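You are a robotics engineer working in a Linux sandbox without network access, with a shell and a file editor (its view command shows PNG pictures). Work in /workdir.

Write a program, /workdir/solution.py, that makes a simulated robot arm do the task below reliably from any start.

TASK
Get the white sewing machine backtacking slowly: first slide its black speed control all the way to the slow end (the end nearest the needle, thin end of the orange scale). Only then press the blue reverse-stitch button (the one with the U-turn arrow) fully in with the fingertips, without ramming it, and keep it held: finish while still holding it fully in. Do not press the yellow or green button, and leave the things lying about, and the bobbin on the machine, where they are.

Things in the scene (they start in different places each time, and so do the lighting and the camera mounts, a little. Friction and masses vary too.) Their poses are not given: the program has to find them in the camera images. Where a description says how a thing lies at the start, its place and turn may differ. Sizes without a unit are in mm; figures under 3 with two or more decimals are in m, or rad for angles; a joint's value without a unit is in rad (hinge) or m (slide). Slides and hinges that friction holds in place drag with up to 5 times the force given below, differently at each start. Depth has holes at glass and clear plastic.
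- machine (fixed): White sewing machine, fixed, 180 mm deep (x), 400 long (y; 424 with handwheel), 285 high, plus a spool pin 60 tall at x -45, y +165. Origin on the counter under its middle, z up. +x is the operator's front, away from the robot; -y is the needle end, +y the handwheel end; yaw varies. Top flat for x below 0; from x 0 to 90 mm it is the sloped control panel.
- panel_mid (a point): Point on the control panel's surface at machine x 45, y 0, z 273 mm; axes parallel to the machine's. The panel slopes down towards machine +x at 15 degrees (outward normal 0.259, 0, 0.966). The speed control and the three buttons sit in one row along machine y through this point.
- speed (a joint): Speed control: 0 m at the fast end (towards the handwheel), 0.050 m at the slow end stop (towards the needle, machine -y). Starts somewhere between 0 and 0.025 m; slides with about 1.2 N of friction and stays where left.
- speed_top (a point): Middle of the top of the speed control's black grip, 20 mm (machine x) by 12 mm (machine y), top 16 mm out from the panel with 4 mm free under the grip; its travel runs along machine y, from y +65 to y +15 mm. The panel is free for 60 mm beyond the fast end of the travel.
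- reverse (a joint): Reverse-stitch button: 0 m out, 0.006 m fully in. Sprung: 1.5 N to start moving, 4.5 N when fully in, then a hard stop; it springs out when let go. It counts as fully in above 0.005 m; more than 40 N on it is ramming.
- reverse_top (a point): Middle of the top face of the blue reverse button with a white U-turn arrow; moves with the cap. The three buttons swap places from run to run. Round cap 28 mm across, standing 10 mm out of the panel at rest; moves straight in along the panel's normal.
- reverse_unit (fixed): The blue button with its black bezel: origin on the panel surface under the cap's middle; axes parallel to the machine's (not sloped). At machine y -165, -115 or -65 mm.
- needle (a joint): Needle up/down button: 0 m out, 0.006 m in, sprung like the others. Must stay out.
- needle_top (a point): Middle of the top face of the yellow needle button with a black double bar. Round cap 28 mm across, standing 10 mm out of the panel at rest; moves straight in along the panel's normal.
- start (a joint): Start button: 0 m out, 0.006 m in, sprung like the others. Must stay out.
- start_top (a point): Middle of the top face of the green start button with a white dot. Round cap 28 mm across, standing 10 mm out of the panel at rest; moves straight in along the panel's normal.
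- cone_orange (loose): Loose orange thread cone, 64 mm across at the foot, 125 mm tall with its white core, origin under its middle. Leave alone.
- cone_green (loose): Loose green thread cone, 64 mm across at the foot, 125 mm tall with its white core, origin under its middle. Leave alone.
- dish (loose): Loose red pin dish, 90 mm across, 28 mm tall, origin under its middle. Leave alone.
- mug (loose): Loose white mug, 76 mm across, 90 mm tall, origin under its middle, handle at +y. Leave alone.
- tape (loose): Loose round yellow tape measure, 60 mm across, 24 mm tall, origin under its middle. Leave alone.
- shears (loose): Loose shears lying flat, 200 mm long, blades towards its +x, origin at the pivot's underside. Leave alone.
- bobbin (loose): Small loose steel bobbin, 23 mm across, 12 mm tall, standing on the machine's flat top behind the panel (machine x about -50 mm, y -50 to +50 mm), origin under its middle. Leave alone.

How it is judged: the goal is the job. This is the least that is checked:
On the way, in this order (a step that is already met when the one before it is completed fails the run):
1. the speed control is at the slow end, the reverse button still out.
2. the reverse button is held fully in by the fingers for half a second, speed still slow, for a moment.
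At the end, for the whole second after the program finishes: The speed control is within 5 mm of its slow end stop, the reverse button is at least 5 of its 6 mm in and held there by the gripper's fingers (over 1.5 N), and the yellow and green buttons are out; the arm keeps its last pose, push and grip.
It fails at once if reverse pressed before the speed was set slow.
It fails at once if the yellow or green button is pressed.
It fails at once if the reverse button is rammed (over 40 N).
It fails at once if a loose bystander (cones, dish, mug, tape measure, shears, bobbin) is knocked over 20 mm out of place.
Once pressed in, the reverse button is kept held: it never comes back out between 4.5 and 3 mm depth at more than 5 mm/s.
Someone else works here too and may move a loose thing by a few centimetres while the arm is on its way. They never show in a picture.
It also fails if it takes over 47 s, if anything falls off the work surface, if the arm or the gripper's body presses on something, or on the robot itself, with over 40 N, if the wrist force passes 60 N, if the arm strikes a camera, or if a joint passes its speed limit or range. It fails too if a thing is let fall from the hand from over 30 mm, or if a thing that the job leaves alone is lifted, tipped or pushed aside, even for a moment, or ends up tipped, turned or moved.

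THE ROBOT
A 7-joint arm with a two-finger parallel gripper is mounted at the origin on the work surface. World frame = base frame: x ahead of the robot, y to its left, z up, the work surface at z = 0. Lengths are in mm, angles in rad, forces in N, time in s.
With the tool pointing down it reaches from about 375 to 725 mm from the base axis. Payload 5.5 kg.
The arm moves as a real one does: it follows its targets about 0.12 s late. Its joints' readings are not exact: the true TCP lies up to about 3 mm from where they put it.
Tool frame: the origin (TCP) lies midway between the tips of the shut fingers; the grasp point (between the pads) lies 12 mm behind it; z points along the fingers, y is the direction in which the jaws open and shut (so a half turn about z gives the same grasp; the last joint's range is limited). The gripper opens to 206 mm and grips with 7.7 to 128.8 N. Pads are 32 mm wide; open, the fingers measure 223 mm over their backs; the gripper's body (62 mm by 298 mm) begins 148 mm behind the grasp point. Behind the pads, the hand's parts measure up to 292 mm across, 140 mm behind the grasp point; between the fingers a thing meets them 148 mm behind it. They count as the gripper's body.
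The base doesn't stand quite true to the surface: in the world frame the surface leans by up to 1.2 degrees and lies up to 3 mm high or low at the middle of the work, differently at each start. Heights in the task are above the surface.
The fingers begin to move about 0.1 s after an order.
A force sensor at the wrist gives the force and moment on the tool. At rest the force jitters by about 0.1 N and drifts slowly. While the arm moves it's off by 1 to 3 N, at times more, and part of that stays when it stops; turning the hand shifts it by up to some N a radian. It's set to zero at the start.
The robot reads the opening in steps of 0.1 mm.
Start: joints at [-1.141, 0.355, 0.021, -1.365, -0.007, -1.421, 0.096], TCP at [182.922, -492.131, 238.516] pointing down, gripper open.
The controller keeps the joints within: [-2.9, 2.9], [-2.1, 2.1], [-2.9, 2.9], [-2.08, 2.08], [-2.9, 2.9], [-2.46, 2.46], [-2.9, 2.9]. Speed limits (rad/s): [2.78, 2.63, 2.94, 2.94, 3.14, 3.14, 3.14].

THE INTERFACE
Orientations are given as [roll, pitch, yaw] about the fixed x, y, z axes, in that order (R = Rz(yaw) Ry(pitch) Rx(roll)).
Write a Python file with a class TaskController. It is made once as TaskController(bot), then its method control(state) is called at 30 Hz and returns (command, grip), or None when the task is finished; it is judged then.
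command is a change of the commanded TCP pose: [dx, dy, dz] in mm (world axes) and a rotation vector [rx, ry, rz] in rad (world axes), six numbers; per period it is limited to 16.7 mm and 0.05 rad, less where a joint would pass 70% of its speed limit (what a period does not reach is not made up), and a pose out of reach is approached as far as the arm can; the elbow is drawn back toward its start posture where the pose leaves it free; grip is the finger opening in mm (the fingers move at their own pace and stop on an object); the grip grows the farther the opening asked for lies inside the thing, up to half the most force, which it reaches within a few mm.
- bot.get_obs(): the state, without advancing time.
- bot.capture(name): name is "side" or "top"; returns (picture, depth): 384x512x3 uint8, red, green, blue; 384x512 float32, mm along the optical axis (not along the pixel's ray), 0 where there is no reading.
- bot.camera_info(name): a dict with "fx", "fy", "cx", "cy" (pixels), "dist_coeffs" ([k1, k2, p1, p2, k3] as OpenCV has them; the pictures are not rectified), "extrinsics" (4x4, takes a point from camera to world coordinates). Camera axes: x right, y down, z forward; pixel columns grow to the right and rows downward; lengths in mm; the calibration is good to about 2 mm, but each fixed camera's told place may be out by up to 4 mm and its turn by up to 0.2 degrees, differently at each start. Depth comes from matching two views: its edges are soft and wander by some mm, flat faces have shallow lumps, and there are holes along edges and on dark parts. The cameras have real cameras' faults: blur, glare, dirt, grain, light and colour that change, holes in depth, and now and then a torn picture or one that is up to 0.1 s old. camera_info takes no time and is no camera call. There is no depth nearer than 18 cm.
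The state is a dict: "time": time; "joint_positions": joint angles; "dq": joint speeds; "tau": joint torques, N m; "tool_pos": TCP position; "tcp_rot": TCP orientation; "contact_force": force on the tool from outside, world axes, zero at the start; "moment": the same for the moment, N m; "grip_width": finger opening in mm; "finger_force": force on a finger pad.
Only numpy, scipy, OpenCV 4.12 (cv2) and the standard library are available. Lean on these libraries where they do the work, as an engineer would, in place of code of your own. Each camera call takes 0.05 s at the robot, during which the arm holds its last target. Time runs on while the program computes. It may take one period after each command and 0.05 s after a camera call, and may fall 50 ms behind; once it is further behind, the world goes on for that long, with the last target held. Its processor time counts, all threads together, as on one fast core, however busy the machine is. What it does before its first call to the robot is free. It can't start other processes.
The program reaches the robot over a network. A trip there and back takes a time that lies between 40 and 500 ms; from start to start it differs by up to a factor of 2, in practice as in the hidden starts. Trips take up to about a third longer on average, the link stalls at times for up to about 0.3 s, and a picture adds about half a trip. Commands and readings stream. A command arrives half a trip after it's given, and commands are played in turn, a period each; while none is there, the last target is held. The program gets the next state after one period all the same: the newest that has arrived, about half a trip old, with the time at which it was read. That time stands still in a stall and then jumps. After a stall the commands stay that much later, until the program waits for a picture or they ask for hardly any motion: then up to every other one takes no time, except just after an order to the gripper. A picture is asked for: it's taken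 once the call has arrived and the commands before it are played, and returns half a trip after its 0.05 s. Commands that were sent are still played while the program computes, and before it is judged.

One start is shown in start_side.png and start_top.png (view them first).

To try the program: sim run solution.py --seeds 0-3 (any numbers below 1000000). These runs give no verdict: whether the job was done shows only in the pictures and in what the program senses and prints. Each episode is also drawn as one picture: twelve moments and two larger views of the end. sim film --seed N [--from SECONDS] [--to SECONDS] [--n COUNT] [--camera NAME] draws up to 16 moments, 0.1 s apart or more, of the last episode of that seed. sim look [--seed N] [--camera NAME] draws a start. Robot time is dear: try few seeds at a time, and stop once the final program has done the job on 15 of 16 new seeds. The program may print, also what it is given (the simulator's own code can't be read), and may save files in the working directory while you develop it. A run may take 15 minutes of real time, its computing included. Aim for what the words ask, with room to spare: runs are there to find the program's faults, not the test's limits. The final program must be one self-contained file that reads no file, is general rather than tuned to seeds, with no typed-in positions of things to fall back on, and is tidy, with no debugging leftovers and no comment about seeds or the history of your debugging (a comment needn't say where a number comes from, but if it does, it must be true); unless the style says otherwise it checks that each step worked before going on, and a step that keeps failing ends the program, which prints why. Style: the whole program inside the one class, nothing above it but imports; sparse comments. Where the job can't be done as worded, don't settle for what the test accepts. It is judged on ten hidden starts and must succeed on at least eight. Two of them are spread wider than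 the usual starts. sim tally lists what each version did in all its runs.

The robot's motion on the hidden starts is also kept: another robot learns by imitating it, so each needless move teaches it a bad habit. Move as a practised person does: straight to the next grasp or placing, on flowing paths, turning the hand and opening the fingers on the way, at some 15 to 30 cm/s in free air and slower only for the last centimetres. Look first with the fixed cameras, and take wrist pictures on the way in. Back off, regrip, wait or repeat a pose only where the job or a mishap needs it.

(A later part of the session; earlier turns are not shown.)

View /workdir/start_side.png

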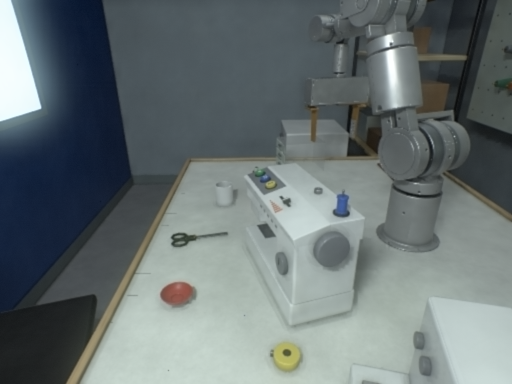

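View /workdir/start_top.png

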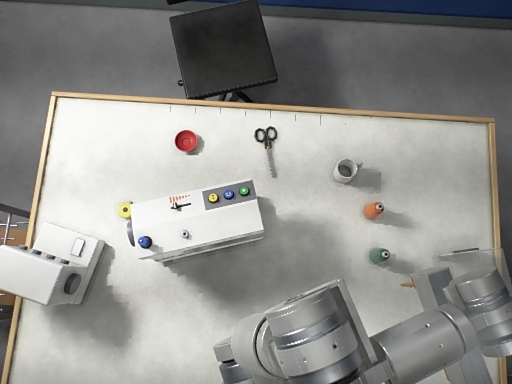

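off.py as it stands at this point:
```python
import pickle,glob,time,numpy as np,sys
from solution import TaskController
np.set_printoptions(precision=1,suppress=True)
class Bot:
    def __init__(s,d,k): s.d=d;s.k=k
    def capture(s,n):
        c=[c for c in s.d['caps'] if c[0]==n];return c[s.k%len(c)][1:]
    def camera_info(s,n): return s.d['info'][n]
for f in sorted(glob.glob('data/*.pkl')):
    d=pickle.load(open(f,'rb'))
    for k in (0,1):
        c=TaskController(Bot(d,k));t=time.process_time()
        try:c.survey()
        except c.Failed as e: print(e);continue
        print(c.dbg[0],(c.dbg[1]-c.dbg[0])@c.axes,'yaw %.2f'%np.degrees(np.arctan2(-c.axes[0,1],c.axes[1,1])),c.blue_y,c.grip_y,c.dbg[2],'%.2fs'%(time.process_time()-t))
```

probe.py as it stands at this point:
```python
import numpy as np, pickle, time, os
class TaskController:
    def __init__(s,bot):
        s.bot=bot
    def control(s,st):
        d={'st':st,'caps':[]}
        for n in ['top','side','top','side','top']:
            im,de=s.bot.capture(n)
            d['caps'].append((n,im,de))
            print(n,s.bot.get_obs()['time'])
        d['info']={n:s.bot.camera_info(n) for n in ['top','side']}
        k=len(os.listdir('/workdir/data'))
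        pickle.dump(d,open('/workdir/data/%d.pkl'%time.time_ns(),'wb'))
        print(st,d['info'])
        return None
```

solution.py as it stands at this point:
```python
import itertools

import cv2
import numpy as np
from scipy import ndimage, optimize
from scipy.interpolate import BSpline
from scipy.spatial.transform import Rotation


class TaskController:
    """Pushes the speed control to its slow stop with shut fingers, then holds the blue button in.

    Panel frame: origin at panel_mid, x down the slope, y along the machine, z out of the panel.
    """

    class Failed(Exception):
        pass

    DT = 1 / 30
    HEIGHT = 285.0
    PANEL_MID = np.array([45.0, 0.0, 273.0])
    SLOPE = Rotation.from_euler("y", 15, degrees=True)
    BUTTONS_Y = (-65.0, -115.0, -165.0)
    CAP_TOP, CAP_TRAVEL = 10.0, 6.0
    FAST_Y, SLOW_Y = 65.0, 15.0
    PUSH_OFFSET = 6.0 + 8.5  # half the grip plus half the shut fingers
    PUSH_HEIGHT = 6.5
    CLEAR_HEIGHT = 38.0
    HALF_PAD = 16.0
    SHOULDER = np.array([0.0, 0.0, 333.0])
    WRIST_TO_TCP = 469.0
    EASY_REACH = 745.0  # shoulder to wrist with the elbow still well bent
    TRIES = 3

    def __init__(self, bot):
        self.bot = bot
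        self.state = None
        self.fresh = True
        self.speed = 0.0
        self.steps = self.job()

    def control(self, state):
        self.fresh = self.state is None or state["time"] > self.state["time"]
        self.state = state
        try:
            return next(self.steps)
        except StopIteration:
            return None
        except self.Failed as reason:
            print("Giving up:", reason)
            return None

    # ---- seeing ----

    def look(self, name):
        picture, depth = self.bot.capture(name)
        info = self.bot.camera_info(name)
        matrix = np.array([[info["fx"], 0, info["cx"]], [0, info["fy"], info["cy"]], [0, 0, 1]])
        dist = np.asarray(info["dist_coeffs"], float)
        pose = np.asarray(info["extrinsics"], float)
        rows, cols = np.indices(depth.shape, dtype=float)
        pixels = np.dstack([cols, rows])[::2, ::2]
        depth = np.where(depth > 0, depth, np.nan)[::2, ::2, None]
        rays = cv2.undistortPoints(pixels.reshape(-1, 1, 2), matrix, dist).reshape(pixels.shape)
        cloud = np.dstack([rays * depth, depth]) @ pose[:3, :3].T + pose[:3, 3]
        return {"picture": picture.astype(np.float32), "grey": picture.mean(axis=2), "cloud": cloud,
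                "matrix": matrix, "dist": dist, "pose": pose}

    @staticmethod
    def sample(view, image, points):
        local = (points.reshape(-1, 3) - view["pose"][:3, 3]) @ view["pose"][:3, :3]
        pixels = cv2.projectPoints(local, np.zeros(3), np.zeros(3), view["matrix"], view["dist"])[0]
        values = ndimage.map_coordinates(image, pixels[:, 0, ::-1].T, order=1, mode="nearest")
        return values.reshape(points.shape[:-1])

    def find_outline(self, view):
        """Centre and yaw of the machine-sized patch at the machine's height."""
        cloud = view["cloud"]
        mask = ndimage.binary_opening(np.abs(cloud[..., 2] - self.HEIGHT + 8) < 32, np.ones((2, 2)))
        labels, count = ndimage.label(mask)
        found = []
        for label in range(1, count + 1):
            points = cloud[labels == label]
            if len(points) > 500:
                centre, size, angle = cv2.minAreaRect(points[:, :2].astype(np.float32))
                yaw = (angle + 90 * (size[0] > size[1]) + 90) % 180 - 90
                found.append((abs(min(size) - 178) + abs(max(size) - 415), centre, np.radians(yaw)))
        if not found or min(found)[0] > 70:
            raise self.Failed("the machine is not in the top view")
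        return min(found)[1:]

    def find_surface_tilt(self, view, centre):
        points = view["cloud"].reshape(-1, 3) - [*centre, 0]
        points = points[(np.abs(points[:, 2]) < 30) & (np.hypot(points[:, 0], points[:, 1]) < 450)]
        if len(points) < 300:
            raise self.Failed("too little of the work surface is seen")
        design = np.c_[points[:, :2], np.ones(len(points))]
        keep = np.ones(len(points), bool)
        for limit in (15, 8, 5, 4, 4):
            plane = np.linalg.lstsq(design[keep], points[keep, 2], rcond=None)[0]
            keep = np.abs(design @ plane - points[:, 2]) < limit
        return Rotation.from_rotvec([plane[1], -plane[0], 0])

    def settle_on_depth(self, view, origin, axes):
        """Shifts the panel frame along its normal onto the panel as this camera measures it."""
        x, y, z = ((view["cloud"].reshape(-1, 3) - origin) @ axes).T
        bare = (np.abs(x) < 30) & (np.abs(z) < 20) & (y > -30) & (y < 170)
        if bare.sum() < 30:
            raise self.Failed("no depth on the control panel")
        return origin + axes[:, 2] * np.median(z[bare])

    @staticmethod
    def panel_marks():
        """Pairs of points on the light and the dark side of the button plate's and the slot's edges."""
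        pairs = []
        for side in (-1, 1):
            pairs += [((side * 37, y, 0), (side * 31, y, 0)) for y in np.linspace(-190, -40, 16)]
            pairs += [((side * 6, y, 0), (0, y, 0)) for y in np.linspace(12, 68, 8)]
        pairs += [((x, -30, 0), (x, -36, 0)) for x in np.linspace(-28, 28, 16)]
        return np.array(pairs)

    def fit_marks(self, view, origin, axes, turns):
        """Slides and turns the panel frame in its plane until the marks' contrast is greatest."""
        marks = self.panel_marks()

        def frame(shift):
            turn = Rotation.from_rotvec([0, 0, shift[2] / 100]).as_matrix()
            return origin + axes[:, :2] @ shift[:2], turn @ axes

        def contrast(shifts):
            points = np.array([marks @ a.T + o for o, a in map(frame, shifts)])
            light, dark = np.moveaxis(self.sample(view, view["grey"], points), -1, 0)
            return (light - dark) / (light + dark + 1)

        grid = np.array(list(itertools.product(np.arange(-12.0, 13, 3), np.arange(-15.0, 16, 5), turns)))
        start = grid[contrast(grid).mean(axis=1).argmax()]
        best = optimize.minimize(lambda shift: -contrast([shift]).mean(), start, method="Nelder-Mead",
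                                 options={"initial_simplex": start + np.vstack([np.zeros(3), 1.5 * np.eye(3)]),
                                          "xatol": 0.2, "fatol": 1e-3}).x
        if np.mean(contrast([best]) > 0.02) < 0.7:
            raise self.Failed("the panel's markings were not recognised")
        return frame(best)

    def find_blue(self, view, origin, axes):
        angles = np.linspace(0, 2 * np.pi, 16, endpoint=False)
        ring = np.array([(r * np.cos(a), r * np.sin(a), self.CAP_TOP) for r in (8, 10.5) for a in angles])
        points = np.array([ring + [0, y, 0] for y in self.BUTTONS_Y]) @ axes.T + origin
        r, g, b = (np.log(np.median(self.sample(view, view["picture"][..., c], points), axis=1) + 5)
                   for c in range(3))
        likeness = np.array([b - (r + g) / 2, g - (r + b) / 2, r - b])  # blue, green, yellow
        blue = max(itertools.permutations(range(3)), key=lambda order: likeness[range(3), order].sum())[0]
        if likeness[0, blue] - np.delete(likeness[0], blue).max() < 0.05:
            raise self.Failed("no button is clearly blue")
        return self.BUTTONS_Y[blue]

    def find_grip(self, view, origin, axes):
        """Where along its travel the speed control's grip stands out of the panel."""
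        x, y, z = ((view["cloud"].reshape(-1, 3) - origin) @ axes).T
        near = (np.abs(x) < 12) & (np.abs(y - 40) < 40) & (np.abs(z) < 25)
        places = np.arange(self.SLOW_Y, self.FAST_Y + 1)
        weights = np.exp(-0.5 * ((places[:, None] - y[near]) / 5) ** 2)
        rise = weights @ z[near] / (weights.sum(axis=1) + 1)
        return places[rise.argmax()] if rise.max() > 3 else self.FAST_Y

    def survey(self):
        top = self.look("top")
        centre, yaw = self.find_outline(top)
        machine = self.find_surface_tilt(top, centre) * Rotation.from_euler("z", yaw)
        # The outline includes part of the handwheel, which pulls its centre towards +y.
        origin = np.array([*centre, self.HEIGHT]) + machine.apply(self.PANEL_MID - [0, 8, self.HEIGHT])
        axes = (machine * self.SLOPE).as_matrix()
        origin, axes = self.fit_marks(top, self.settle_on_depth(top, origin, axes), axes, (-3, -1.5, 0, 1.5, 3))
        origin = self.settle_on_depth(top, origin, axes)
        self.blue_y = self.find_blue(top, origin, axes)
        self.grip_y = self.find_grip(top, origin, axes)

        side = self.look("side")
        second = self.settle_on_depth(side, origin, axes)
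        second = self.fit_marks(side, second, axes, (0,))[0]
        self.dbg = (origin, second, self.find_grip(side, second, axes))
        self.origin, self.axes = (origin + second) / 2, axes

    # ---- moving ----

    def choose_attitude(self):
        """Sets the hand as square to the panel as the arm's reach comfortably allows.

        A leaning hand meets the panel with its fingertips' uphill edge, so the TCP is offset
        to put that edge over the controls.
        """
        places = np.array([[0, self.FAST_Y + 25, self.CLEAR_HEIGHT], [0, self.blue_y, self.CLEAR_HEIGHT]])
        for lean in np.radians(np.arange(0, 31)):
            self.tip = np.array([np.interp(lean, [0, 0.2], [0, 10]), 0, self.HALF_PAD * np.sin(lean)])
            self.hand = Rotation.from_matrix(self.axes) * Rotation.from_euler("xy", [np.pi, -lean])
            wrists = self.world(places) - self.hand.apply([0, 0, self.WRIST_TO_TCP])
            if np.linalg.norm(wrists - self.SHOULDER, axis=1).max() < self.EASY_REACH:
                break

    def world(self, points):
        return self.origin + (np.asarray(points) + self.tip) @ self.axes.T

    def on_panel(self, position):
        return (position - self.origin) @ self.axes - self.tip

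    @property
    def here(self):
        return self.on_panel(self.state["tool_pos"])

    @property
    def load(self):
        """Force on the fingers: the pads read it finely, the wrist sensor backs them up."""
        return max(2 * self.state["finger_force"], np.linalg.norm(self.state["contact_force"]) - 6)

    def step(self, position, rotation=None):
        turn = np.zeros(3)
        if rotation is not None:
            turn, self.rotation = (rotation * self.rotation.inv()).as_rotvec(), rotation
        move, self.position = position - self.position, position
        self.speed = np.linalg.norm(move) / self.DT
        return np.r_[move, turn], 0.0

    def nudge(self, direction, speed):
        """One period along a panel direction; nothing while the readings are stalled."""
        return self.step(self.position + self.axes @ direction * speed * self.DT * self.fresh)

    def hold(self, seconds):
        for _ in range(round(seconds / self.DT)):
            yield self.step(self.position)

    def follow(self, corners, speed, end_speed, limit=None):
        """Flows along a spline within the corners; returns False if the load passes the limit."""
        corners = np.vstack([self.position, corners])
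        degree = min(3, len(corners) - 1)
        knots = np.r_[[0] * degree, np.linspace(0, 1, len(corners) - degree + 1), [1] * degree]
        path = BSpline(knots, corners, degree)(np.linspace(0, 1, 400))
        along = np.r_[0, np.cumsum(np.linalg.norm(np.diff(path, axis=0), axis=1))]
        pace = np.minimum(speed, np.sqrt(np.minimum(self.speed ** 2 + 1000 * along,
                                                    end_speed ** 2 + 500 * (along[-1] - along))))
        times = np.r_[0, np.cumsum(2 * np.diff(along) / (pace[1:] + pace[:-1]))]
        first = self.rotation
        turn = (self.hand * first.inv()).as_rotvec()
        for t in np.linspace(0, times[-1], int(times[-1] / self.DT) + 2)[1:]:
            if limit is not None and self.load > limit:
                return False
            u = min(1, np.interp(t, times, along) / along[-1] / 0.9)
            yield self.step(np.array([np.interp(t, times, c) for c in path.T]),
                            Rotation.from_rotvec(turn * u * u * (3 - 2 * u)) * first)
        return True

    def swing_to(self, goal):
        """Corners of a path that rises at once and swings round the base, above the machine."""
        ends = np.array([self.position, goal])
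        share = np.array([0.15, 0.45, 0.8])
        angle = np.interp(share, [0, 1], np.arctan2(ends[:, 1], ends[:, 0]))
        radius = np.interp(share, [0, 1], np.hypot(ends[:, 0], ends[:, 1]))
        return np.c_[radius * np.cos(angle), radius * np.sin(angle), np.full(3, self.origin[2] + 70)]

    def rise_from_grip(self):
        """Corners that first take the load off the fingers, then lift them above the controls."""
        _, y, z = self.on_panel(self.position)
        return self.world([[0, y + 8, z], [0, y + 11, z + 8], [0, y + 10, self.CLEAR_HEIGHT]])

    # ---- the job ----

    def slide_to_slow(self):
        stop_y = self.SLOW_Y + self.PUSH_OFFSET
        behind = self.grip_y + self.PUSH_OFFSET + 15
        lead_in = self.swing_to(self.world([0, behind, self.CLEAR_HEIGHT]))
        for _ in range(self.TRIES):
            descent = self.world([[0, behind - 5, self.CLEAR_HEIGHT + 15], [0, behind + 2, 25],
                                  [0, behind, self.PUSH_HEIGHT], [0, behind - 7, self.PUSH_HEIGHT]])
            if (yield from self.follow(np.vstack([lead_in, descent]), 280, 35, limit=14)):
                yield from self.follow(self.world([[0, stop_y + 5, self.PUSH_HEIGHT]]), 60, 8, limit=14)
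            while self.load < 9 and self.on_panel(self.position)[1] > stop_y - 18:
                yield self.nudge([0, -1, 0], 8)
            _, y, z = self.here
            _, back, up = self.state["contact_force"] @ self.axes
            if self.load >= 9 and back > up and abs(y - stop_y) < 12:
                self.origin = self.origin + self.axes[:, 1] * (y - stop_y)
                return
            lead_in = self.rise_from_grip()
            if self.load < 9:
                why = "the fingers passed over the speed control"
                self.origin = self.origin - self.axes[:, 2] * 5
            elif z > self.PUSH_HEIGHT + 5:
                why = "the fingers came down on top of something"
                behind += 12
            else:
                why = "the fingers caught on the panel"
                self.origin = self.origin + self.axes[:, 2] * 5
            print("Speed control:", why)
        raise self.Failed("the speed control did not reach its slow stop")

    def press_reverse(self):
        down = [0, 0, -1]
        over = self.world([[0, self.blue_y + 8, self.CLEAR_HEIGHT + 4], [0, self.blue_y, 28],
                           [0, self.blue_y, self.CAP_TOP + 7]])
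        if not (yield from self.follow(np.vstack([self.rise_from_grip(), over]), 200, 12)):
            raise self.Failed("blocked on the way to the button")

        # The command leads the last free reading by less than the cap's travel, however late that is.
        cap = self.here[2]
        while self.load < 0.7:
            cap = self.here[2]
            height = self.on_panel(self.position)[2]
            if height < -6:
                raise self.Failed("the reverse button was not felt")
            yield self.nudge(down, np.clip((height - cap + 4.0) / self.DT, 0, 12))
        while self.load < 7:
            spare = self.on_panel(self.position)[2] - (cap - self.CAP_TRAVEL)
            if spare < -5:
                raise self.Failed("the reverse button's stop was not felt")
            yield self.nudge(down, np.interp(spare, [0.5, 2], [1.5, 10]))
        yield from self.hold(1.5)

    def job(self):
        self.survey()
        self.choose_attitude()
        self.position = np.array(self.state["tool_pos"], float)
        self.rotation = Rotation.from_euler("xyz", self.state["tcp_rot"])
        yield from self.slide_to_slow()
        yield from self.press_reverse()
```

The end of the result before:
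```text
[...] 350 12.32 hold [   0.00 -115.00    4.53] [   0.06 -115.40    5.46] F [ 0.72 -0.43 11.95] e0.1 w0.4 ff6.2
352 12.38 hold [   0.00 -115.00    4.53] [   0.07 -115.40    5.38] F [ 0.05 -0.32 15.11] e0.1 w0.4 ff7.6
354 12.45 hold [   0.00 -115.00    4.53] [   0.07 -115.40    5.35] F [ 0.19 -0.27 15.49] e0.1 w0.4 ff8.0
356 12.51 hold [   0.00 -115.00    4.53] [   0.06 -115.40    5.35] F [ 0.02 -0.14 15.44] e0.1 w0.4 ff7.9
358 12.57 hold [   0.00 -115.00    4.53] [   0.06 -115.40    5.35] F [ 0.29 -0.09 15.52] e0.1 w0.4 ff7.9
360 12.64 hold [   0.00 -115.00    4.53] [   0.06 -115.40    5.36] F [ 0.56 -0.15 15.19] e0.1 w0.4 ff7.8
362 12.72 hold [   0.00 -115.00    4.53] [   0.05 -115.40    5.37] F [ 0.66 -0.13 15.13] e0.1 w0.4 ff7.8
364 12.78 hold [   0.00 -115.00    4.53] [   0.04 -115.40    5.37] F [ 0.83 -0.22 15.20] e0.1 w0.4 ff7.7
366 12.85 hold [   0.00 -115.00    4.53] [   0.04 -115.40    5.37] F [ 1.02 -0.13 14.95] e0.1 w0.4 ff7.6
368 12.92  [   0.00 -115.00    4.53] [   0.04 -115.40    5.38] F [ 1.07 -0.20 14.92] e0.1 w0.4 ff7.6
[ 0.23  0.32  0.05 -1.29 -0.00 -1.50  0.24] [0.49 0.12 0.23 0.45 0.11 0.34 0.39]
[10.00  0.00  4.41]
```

```bash
cd /workdir; sed -i "s/\['top','side','top','side','top'\]/['top','side']/; /print(/d" probe.py; sim run probe.py --seeds 10-29 | grep -c ran
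python3 - <<'E'
s=open('solution.py').read()
a=s.index("    def fit_marks"); b=s.index("    def find_grip")
s=s[:a]+'''    def fit_marks(self, view, origin, axes, turns):
        """Slides and turns the panel frame in its plane until the marks' contrast is greatest.

        A shift is (x, y, turn in hundredths of a radian); the turn stays within the range of turns.
        """
        marks = self.panel_marks()

        def frame(shift):
            turn = Rotation.from_euler("z", np.clip(shift[2], min(turns), max(turns)) / 100)
            return origin + axes[:, :2] @ shift[:2], turn.as_matrix() @ axes

        def contrast(shifts):
            points = np.array([marks @ a.T + o for o, a in map(frame, shifts)])
            light, dark = np.moveaxis(self.sample(view, view["grey"], points), -1, 0)
            return (light - dark) / (light + dark + 1)

        grid = np.array(list(itertools.product(np.arange(-12.0, 13, 3), np.arange(-15.0, 16, 5), turns)))
        start = grid[contrast(grid).mean(axis=1).argmax()]
        options = {"initial_simplex": start + np.eye(4, 3) * 1.5, "xatol": 0.2, "fatol": 1e-3, "maxfev": 120}
        best = optimize.minimize(lambda shift: -contrast([shift]).mean(), start,
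                                 method="Nelder-Mead", options=options).x
        if np.mean(contrast([best]) > 0.01) < 0.7:
            raise self.Failed("the panel's markings were not recognised")
        self.q.append((np.mean(contrast([best]) > 0.01), *best)) #DBG
        return frame(best)

    def cap_colours(self, view, origin, axes):
        """How blue, green and yellow (rows) each of the three caps (columns) looks."""
        angles = np.linspace(0, 2 * np.pi, 16, endpoint=False)
        ring = np.array([(r * np.cos(a), r * np.sin(a), self.CAP_TOP) for r in (8, 10.5) for a in angles])
        points = np.array([ring + [0, y, 0] for y in self.BUTTONS_Y]) @ axes.T + origin
        r, g, b = (np.log(np.median(self.sample(view, view["picture"][..., c], points), axis=1) + 5)
                   for c in range(3))
        return np.array([b - (r + g) / 2, g - (r + b) / 2, r - b])

    def find_blue(self, colours):
        blue = max(itertools.permutations(range(3)), key=lambda order: colours[range(3), order].sum())[0]
        if colours[0, blue] - np.delete(colours[0], blue).max() < 0.05:
            raise self.Failed("no button is clearly blue")
        return self.BUTTONS_Y[blue]

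'''+s[b:]
a=s.index("    def survey"); b=s.index("    # ---- moving")
s=s[:a]+'''    def locate_from_top(self):
        view = self.look("top")
        centre, yaw = self.find_outline(view)
        machine = self.find_surface_tilt(view, centre) * Rotation.from_euler("z", yaw)
        # The outline includes part of the handwheel, which pulls its centre towards +y.
        origin = np.array([*centre, self.HEIGHT]) + machine.apply(self.PANEL_MID - [0, 8, self.HEIGHT])
        axes = (machine * self.SLOPE).as_matrix()
        origin = self.settle_on_depth(view, origin, axes)
        origin, axes = self.fit_marks(view, origin, axes, np.linspace(-6, 6, 7))
        return view, self.settle_on_depth(view, origin, axes), axes

    def locate_from_side(self, guess, axes):
        view = self.look("side")
        origin, _ = self.fit_marks(view, self.settle_on_depth(view, guess, axes), axes, [0])
        if np.linalg.norm(origin - guess) > 20:
            raise self.Failed("the two cameras disagree")
        return view, origin, axes

    def survey(self):
        """Finds the panel in both cameras; their calibration errors partly cancel in the mean."""
        self.q = [] #DBG
        for tries_left in reversed(range(self.TRIES)):
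            try:
                fixes = [self.locate_from_top()]
                try:
                    fixes.append(self.locate_from_side(*fixes[0][1:]))
                except self.Failed:
                    if tries_left:
                        raise
                self.blue_y = self.find_blue(sum(self.cap_colours(*fix) for fix in fixes))
                break
            except self.Failed as reason:
                if not tries_left:
                    raise
                print("Looking again:", reason)
        self.fixes = fixes #DBG
        self.grip_y = max(self.find_grip(*fix) for fix in fixes)
        self.origin, self.axes = np.mean([fix[1] for fix in fixes], axis=0), fixes[0][2]

'''+s[b:]
open('solution.py','w').write(s)
o=open('off.py').read()
o=o[:o.index("    for k in")]+'''    c=TaskController(Bot(d,0));t=time.process_time()
    try:c.survey()
    except c.Failed as e: print(e);continue
    t=time.process_time()-t;F=c.fixes;c.choose_attitude();m=[]
    for x in F:
        k=c.cap_colours(*x)[0];b=c.BUTTONS_Y.index(c.blue_y);m.append('%.2f'%(k[b]-np.delete(k,b).max()))
    print(c.origin,(F[-1][1]-F[0][1])@c.axes,'yaw %.1f'%np.degrees(np.arctan2(-c.axes[0,1],c.axes[1,1])),c.blue_y,*m,*[c.find_grip(*x) for x in F],*np.array(c.q),'lean %.0f %.2fs'%(np.degrees(np.arcsin(c.tip[2]/16)),t))
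    X,Y=np.meshgrid(np.arange(45,-45,-.8),np.arange(100,-210,-.8),indexing='ij')
    v,o,A=F[0];W=np.dstack([X,Y,0*X+10])@A.T+o
    im=np.dstack([c.sample(v,v['picture'][...,i],W) for i in (2,1,0)]).astype('u1')
    cv2.circle(im,(int((100-c.blue_y)/.8),56),20,(0,0,255));cv2.line(im,(int((100-c.grip_y)/.8),75),(int((100-c.grip_y)/.8),100),(0,0,255));ims.append(im)
while len(ims)%4: ims.append(im*0)
cv2.imwrite('pics/v.png',np.vstack([np.hstack(ims[i:i+4]) for i in range(0,len(ims),4)]))
'''
open('off.py','w').write("import cv2;ims=[]\n"+o)
E
OMP_NUM_THREADS=1 python3 off.py
```

View /workdir/pics/v.png

```text
20
[500.4 -24.2 270.3] [-3.1  7.6  6.3] yaw 4.6 -65.0 0.48 -0.00 43.0 37.0 [ 1.   0.5 -2.6 -0.2] [ 1.  -3.1  7.6  0.7] lean 5 0.09s
[442.7 223.9 274.6] [ 4.4 -7.3  1.6] yaw 10.4 -165.0 0.42 0.27 53.0 46.0 [ 1.   0.8 -5.6  0.1] [ 1.   4.4 -7.3  0.6] lean 9 0.14s
[585.8 -18.2 272.7] [ 0.2 -0.6 -4.9] yaw 6.5 -115.0 0.60 0.14 51.0 53.0 [ 1.   1.7 -1.   0.6] [ 1.   0.2 -0.6  2.7] lean 20 0.12s
[511.6  59.4 274.1] [-3.5 -1.8 -1.1] yaw -17.5 -115.0 0.42 0.02 63.0 63.0 [ 1.   0.5 -1.7 -0.2] [ 0.9 -3.5 -1.8  1.2] lean 12 0.10s
[552.2 120.  273.2] [ 0.  -2.7  2.1] yaw -14.2 -165.0 0.63 0.06 37.0 40.0 [ 1.   1.6 -2.4 -0.4] [ 1.   0.  -2.7  1. ] lean 21 0.09s
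[502.6 214.4 274.4] [-0.  -2.4 -0.1] yaw 2.0 -115.0 0.45 0.04 58.0 54.0 [ 1.   0.4 -4.8 -0.4] [ 1.  -0.  -2.4  2.1] lean 16 0.12s
[622.5  83.4 271. ] [-0.8  1.9 -0.9] yaw 11.7 -115.0 0.55 0.24 57.0 52.0 [ 1.  -0.6 -2.7 -0.3] [ 1.  -0.8  1.9  0.2] lean 25 0.11s
[480.7 -52.5 271. ] [ 9.8 -2.4  1.5] yaw -13.8 -65.0 0.33 0.39 52.0 43.0 [ 1.   1.1 -3.6  0.5] [ 0.9  9.8 -2.4  1.5] lean 4 0.11s
[430.3 272.1 269.6] [-1.2 -4.2  5.2] yaw 26.3 -165.0 0.29 0.32 44.0 37.0 [ 1.   2.5 -1.9 -0.1] [ 1.  -1.2 -4.2  0.6] lean 7 0.10s
[548.2 145.7 275.2] [-6.3 -2.6  2.1] yaw -18.8 -165.0 0.52 0.25 45.0 29.0 [ 1.   1.1 -5.5 -0.4] [ 1.  -6.3 -2.6  0.2] lean 23 0.09s
[466.3 -67.2 275.9] [ 4.9 -0.4 -2.3] yaw 10.2 -115.0 0.60 0.16 52.0 46.0 [ 1.   0.8 -0.  -0.3] [ 1.   4.9 -0.4  1.4] lean 5 0.11s
[484.9 190.2 274.9] [ 1.  -1.4 -7. ] yaw -6.0 -115.0 0.47 0.16 53.0 56.0 [ 1.  -0.9 -5.1  0.6] [ 1.   1.  -1.4  1.3] lean 13 0.11s
[583.8 116.2 275.1] [5.8 1.3 1.3] yaw 10.2 -165.0 0.51 0.15 58.0 50.0 [ 1.  -1.3 -1.7 -0.2] [1.  5.8 1.3 1.1] lean 21 0.08s
[614.3 -59.6 276. ] [ 6.1 -3.6  3.5] yaw -5.1 -65.0 0.54 0.35 54.0 52.0 [ 1.   0.5 -2.7 -0.8] [ 1.   6.1 -3.6  1. ] lean 21 0.07s
[613.  212.9 271.8] [-2.1  0.5  3.7] yaw 15.7 -65.0 0.49 0.40 52.0 46.0 [ 1.   2.2 -4.6  0.8] [ 1.  -2.1  0.5  0.3] lean 25 0.07s
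[496.  126.9 273.6] [-0.4  0.8 -0.7] yaw -11.4 -165.0 0.61 0.14 63.0 60.0 [ 1.  -0.6 -7.  -0.2] [ 1.  -0.4  0.8  0.9] lean 11 0.07s
[519.4 -56.8 277.1] [ 5.7 -3.1 -4.7] yaw 7.7 -115.0 0.60 0.16 47.0 56.0 [ 1.  -1.  -0.4 -0.9] [ 1.   5.7 -3.1  0.2] lean 13 0.07s
[584.3 -42.6 273.4] [ -1.7 -10.7  -6.4] yaw -19.3 -65.0 0.53 0.03 48.0 56.0 [ 1.   0.5 -3.2 -0.8] [  0.9  -1.7 -10.7  -0.9] lean 22 0.07s
[504.2 100.5 272. ] [-0.4 -2.  -2.7] yaw 35.7 -115.0 0.60 0.29 61.0 65.0 [ 1.  -0.2 -0.9 -0.2] [ 1.  -0.4 -2.   2.1] lean 15 0.07s
[570.2 -55.2 275.6] [ 4.7 -1.7 -0.4] yaw -26.0 -65.0 0.62 0.19 48.0 54.0 [ 1.  -1.  -2.7  0.3] [ 0.8  4.7 -1.7  0.3] lean 20 0.07s
[554.2 118.6 276.2] [  1.5 -12.7   2.3] yaw 17.0 -165.0 0.64 0.29 55.0 50.0 [ 1.  -1.4 -2.7  0.5] [  1.    1.5 -12.7   2.4] lean 18 0.08s
[ 489.5 -116.2  276.6] [ 1.9  0.2 -0.3] yaw -2.7 -115.0 0.55 0.09 65.0 53.0 [ 1.  -1.6 -0.4 -1.5] [1.  1.9 0.2 0.5] lean 11 0.07s
[528.3 116.  270.2] [ 6.8 -6.9 -3.2] yaw 22.3 -65.0 0.51 0.30 44.0 45.0 [ 1.   1.1 -1.9 -0.9] [ 1.   6.8 -6.9  2. ] lean 13 0.07s
[553.   96.7 277.5] [-4.7  2.6 -2.4] yaw -16.3 -165.0 0.56 0.23 43.0 47.0 [ 1.   0.2 -3.5 -0.8] [ 0.9 -4.7  2.6  1.8] lean 19 0.07s
[473.4 122.6 278. ] [ 3.1 -0.2 -4.5] yaw 1.8 -65.0 0.68 0.16 64.0 52.0 [ 1.  -2.4 -1.2 -1.1] [ 1.   3.1 -0.2  0.4] lean 6 0.07s
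[585.6 188.6 265.9] [-2.5 -0.9  1.2] yaw 25.9 -65.0 0.55 0.33 55.0 45.0 [ 1.   6.1 -4.  -0.5] [ 1.  -2.5 -0.9  0.4] lean 22 0.07s
```

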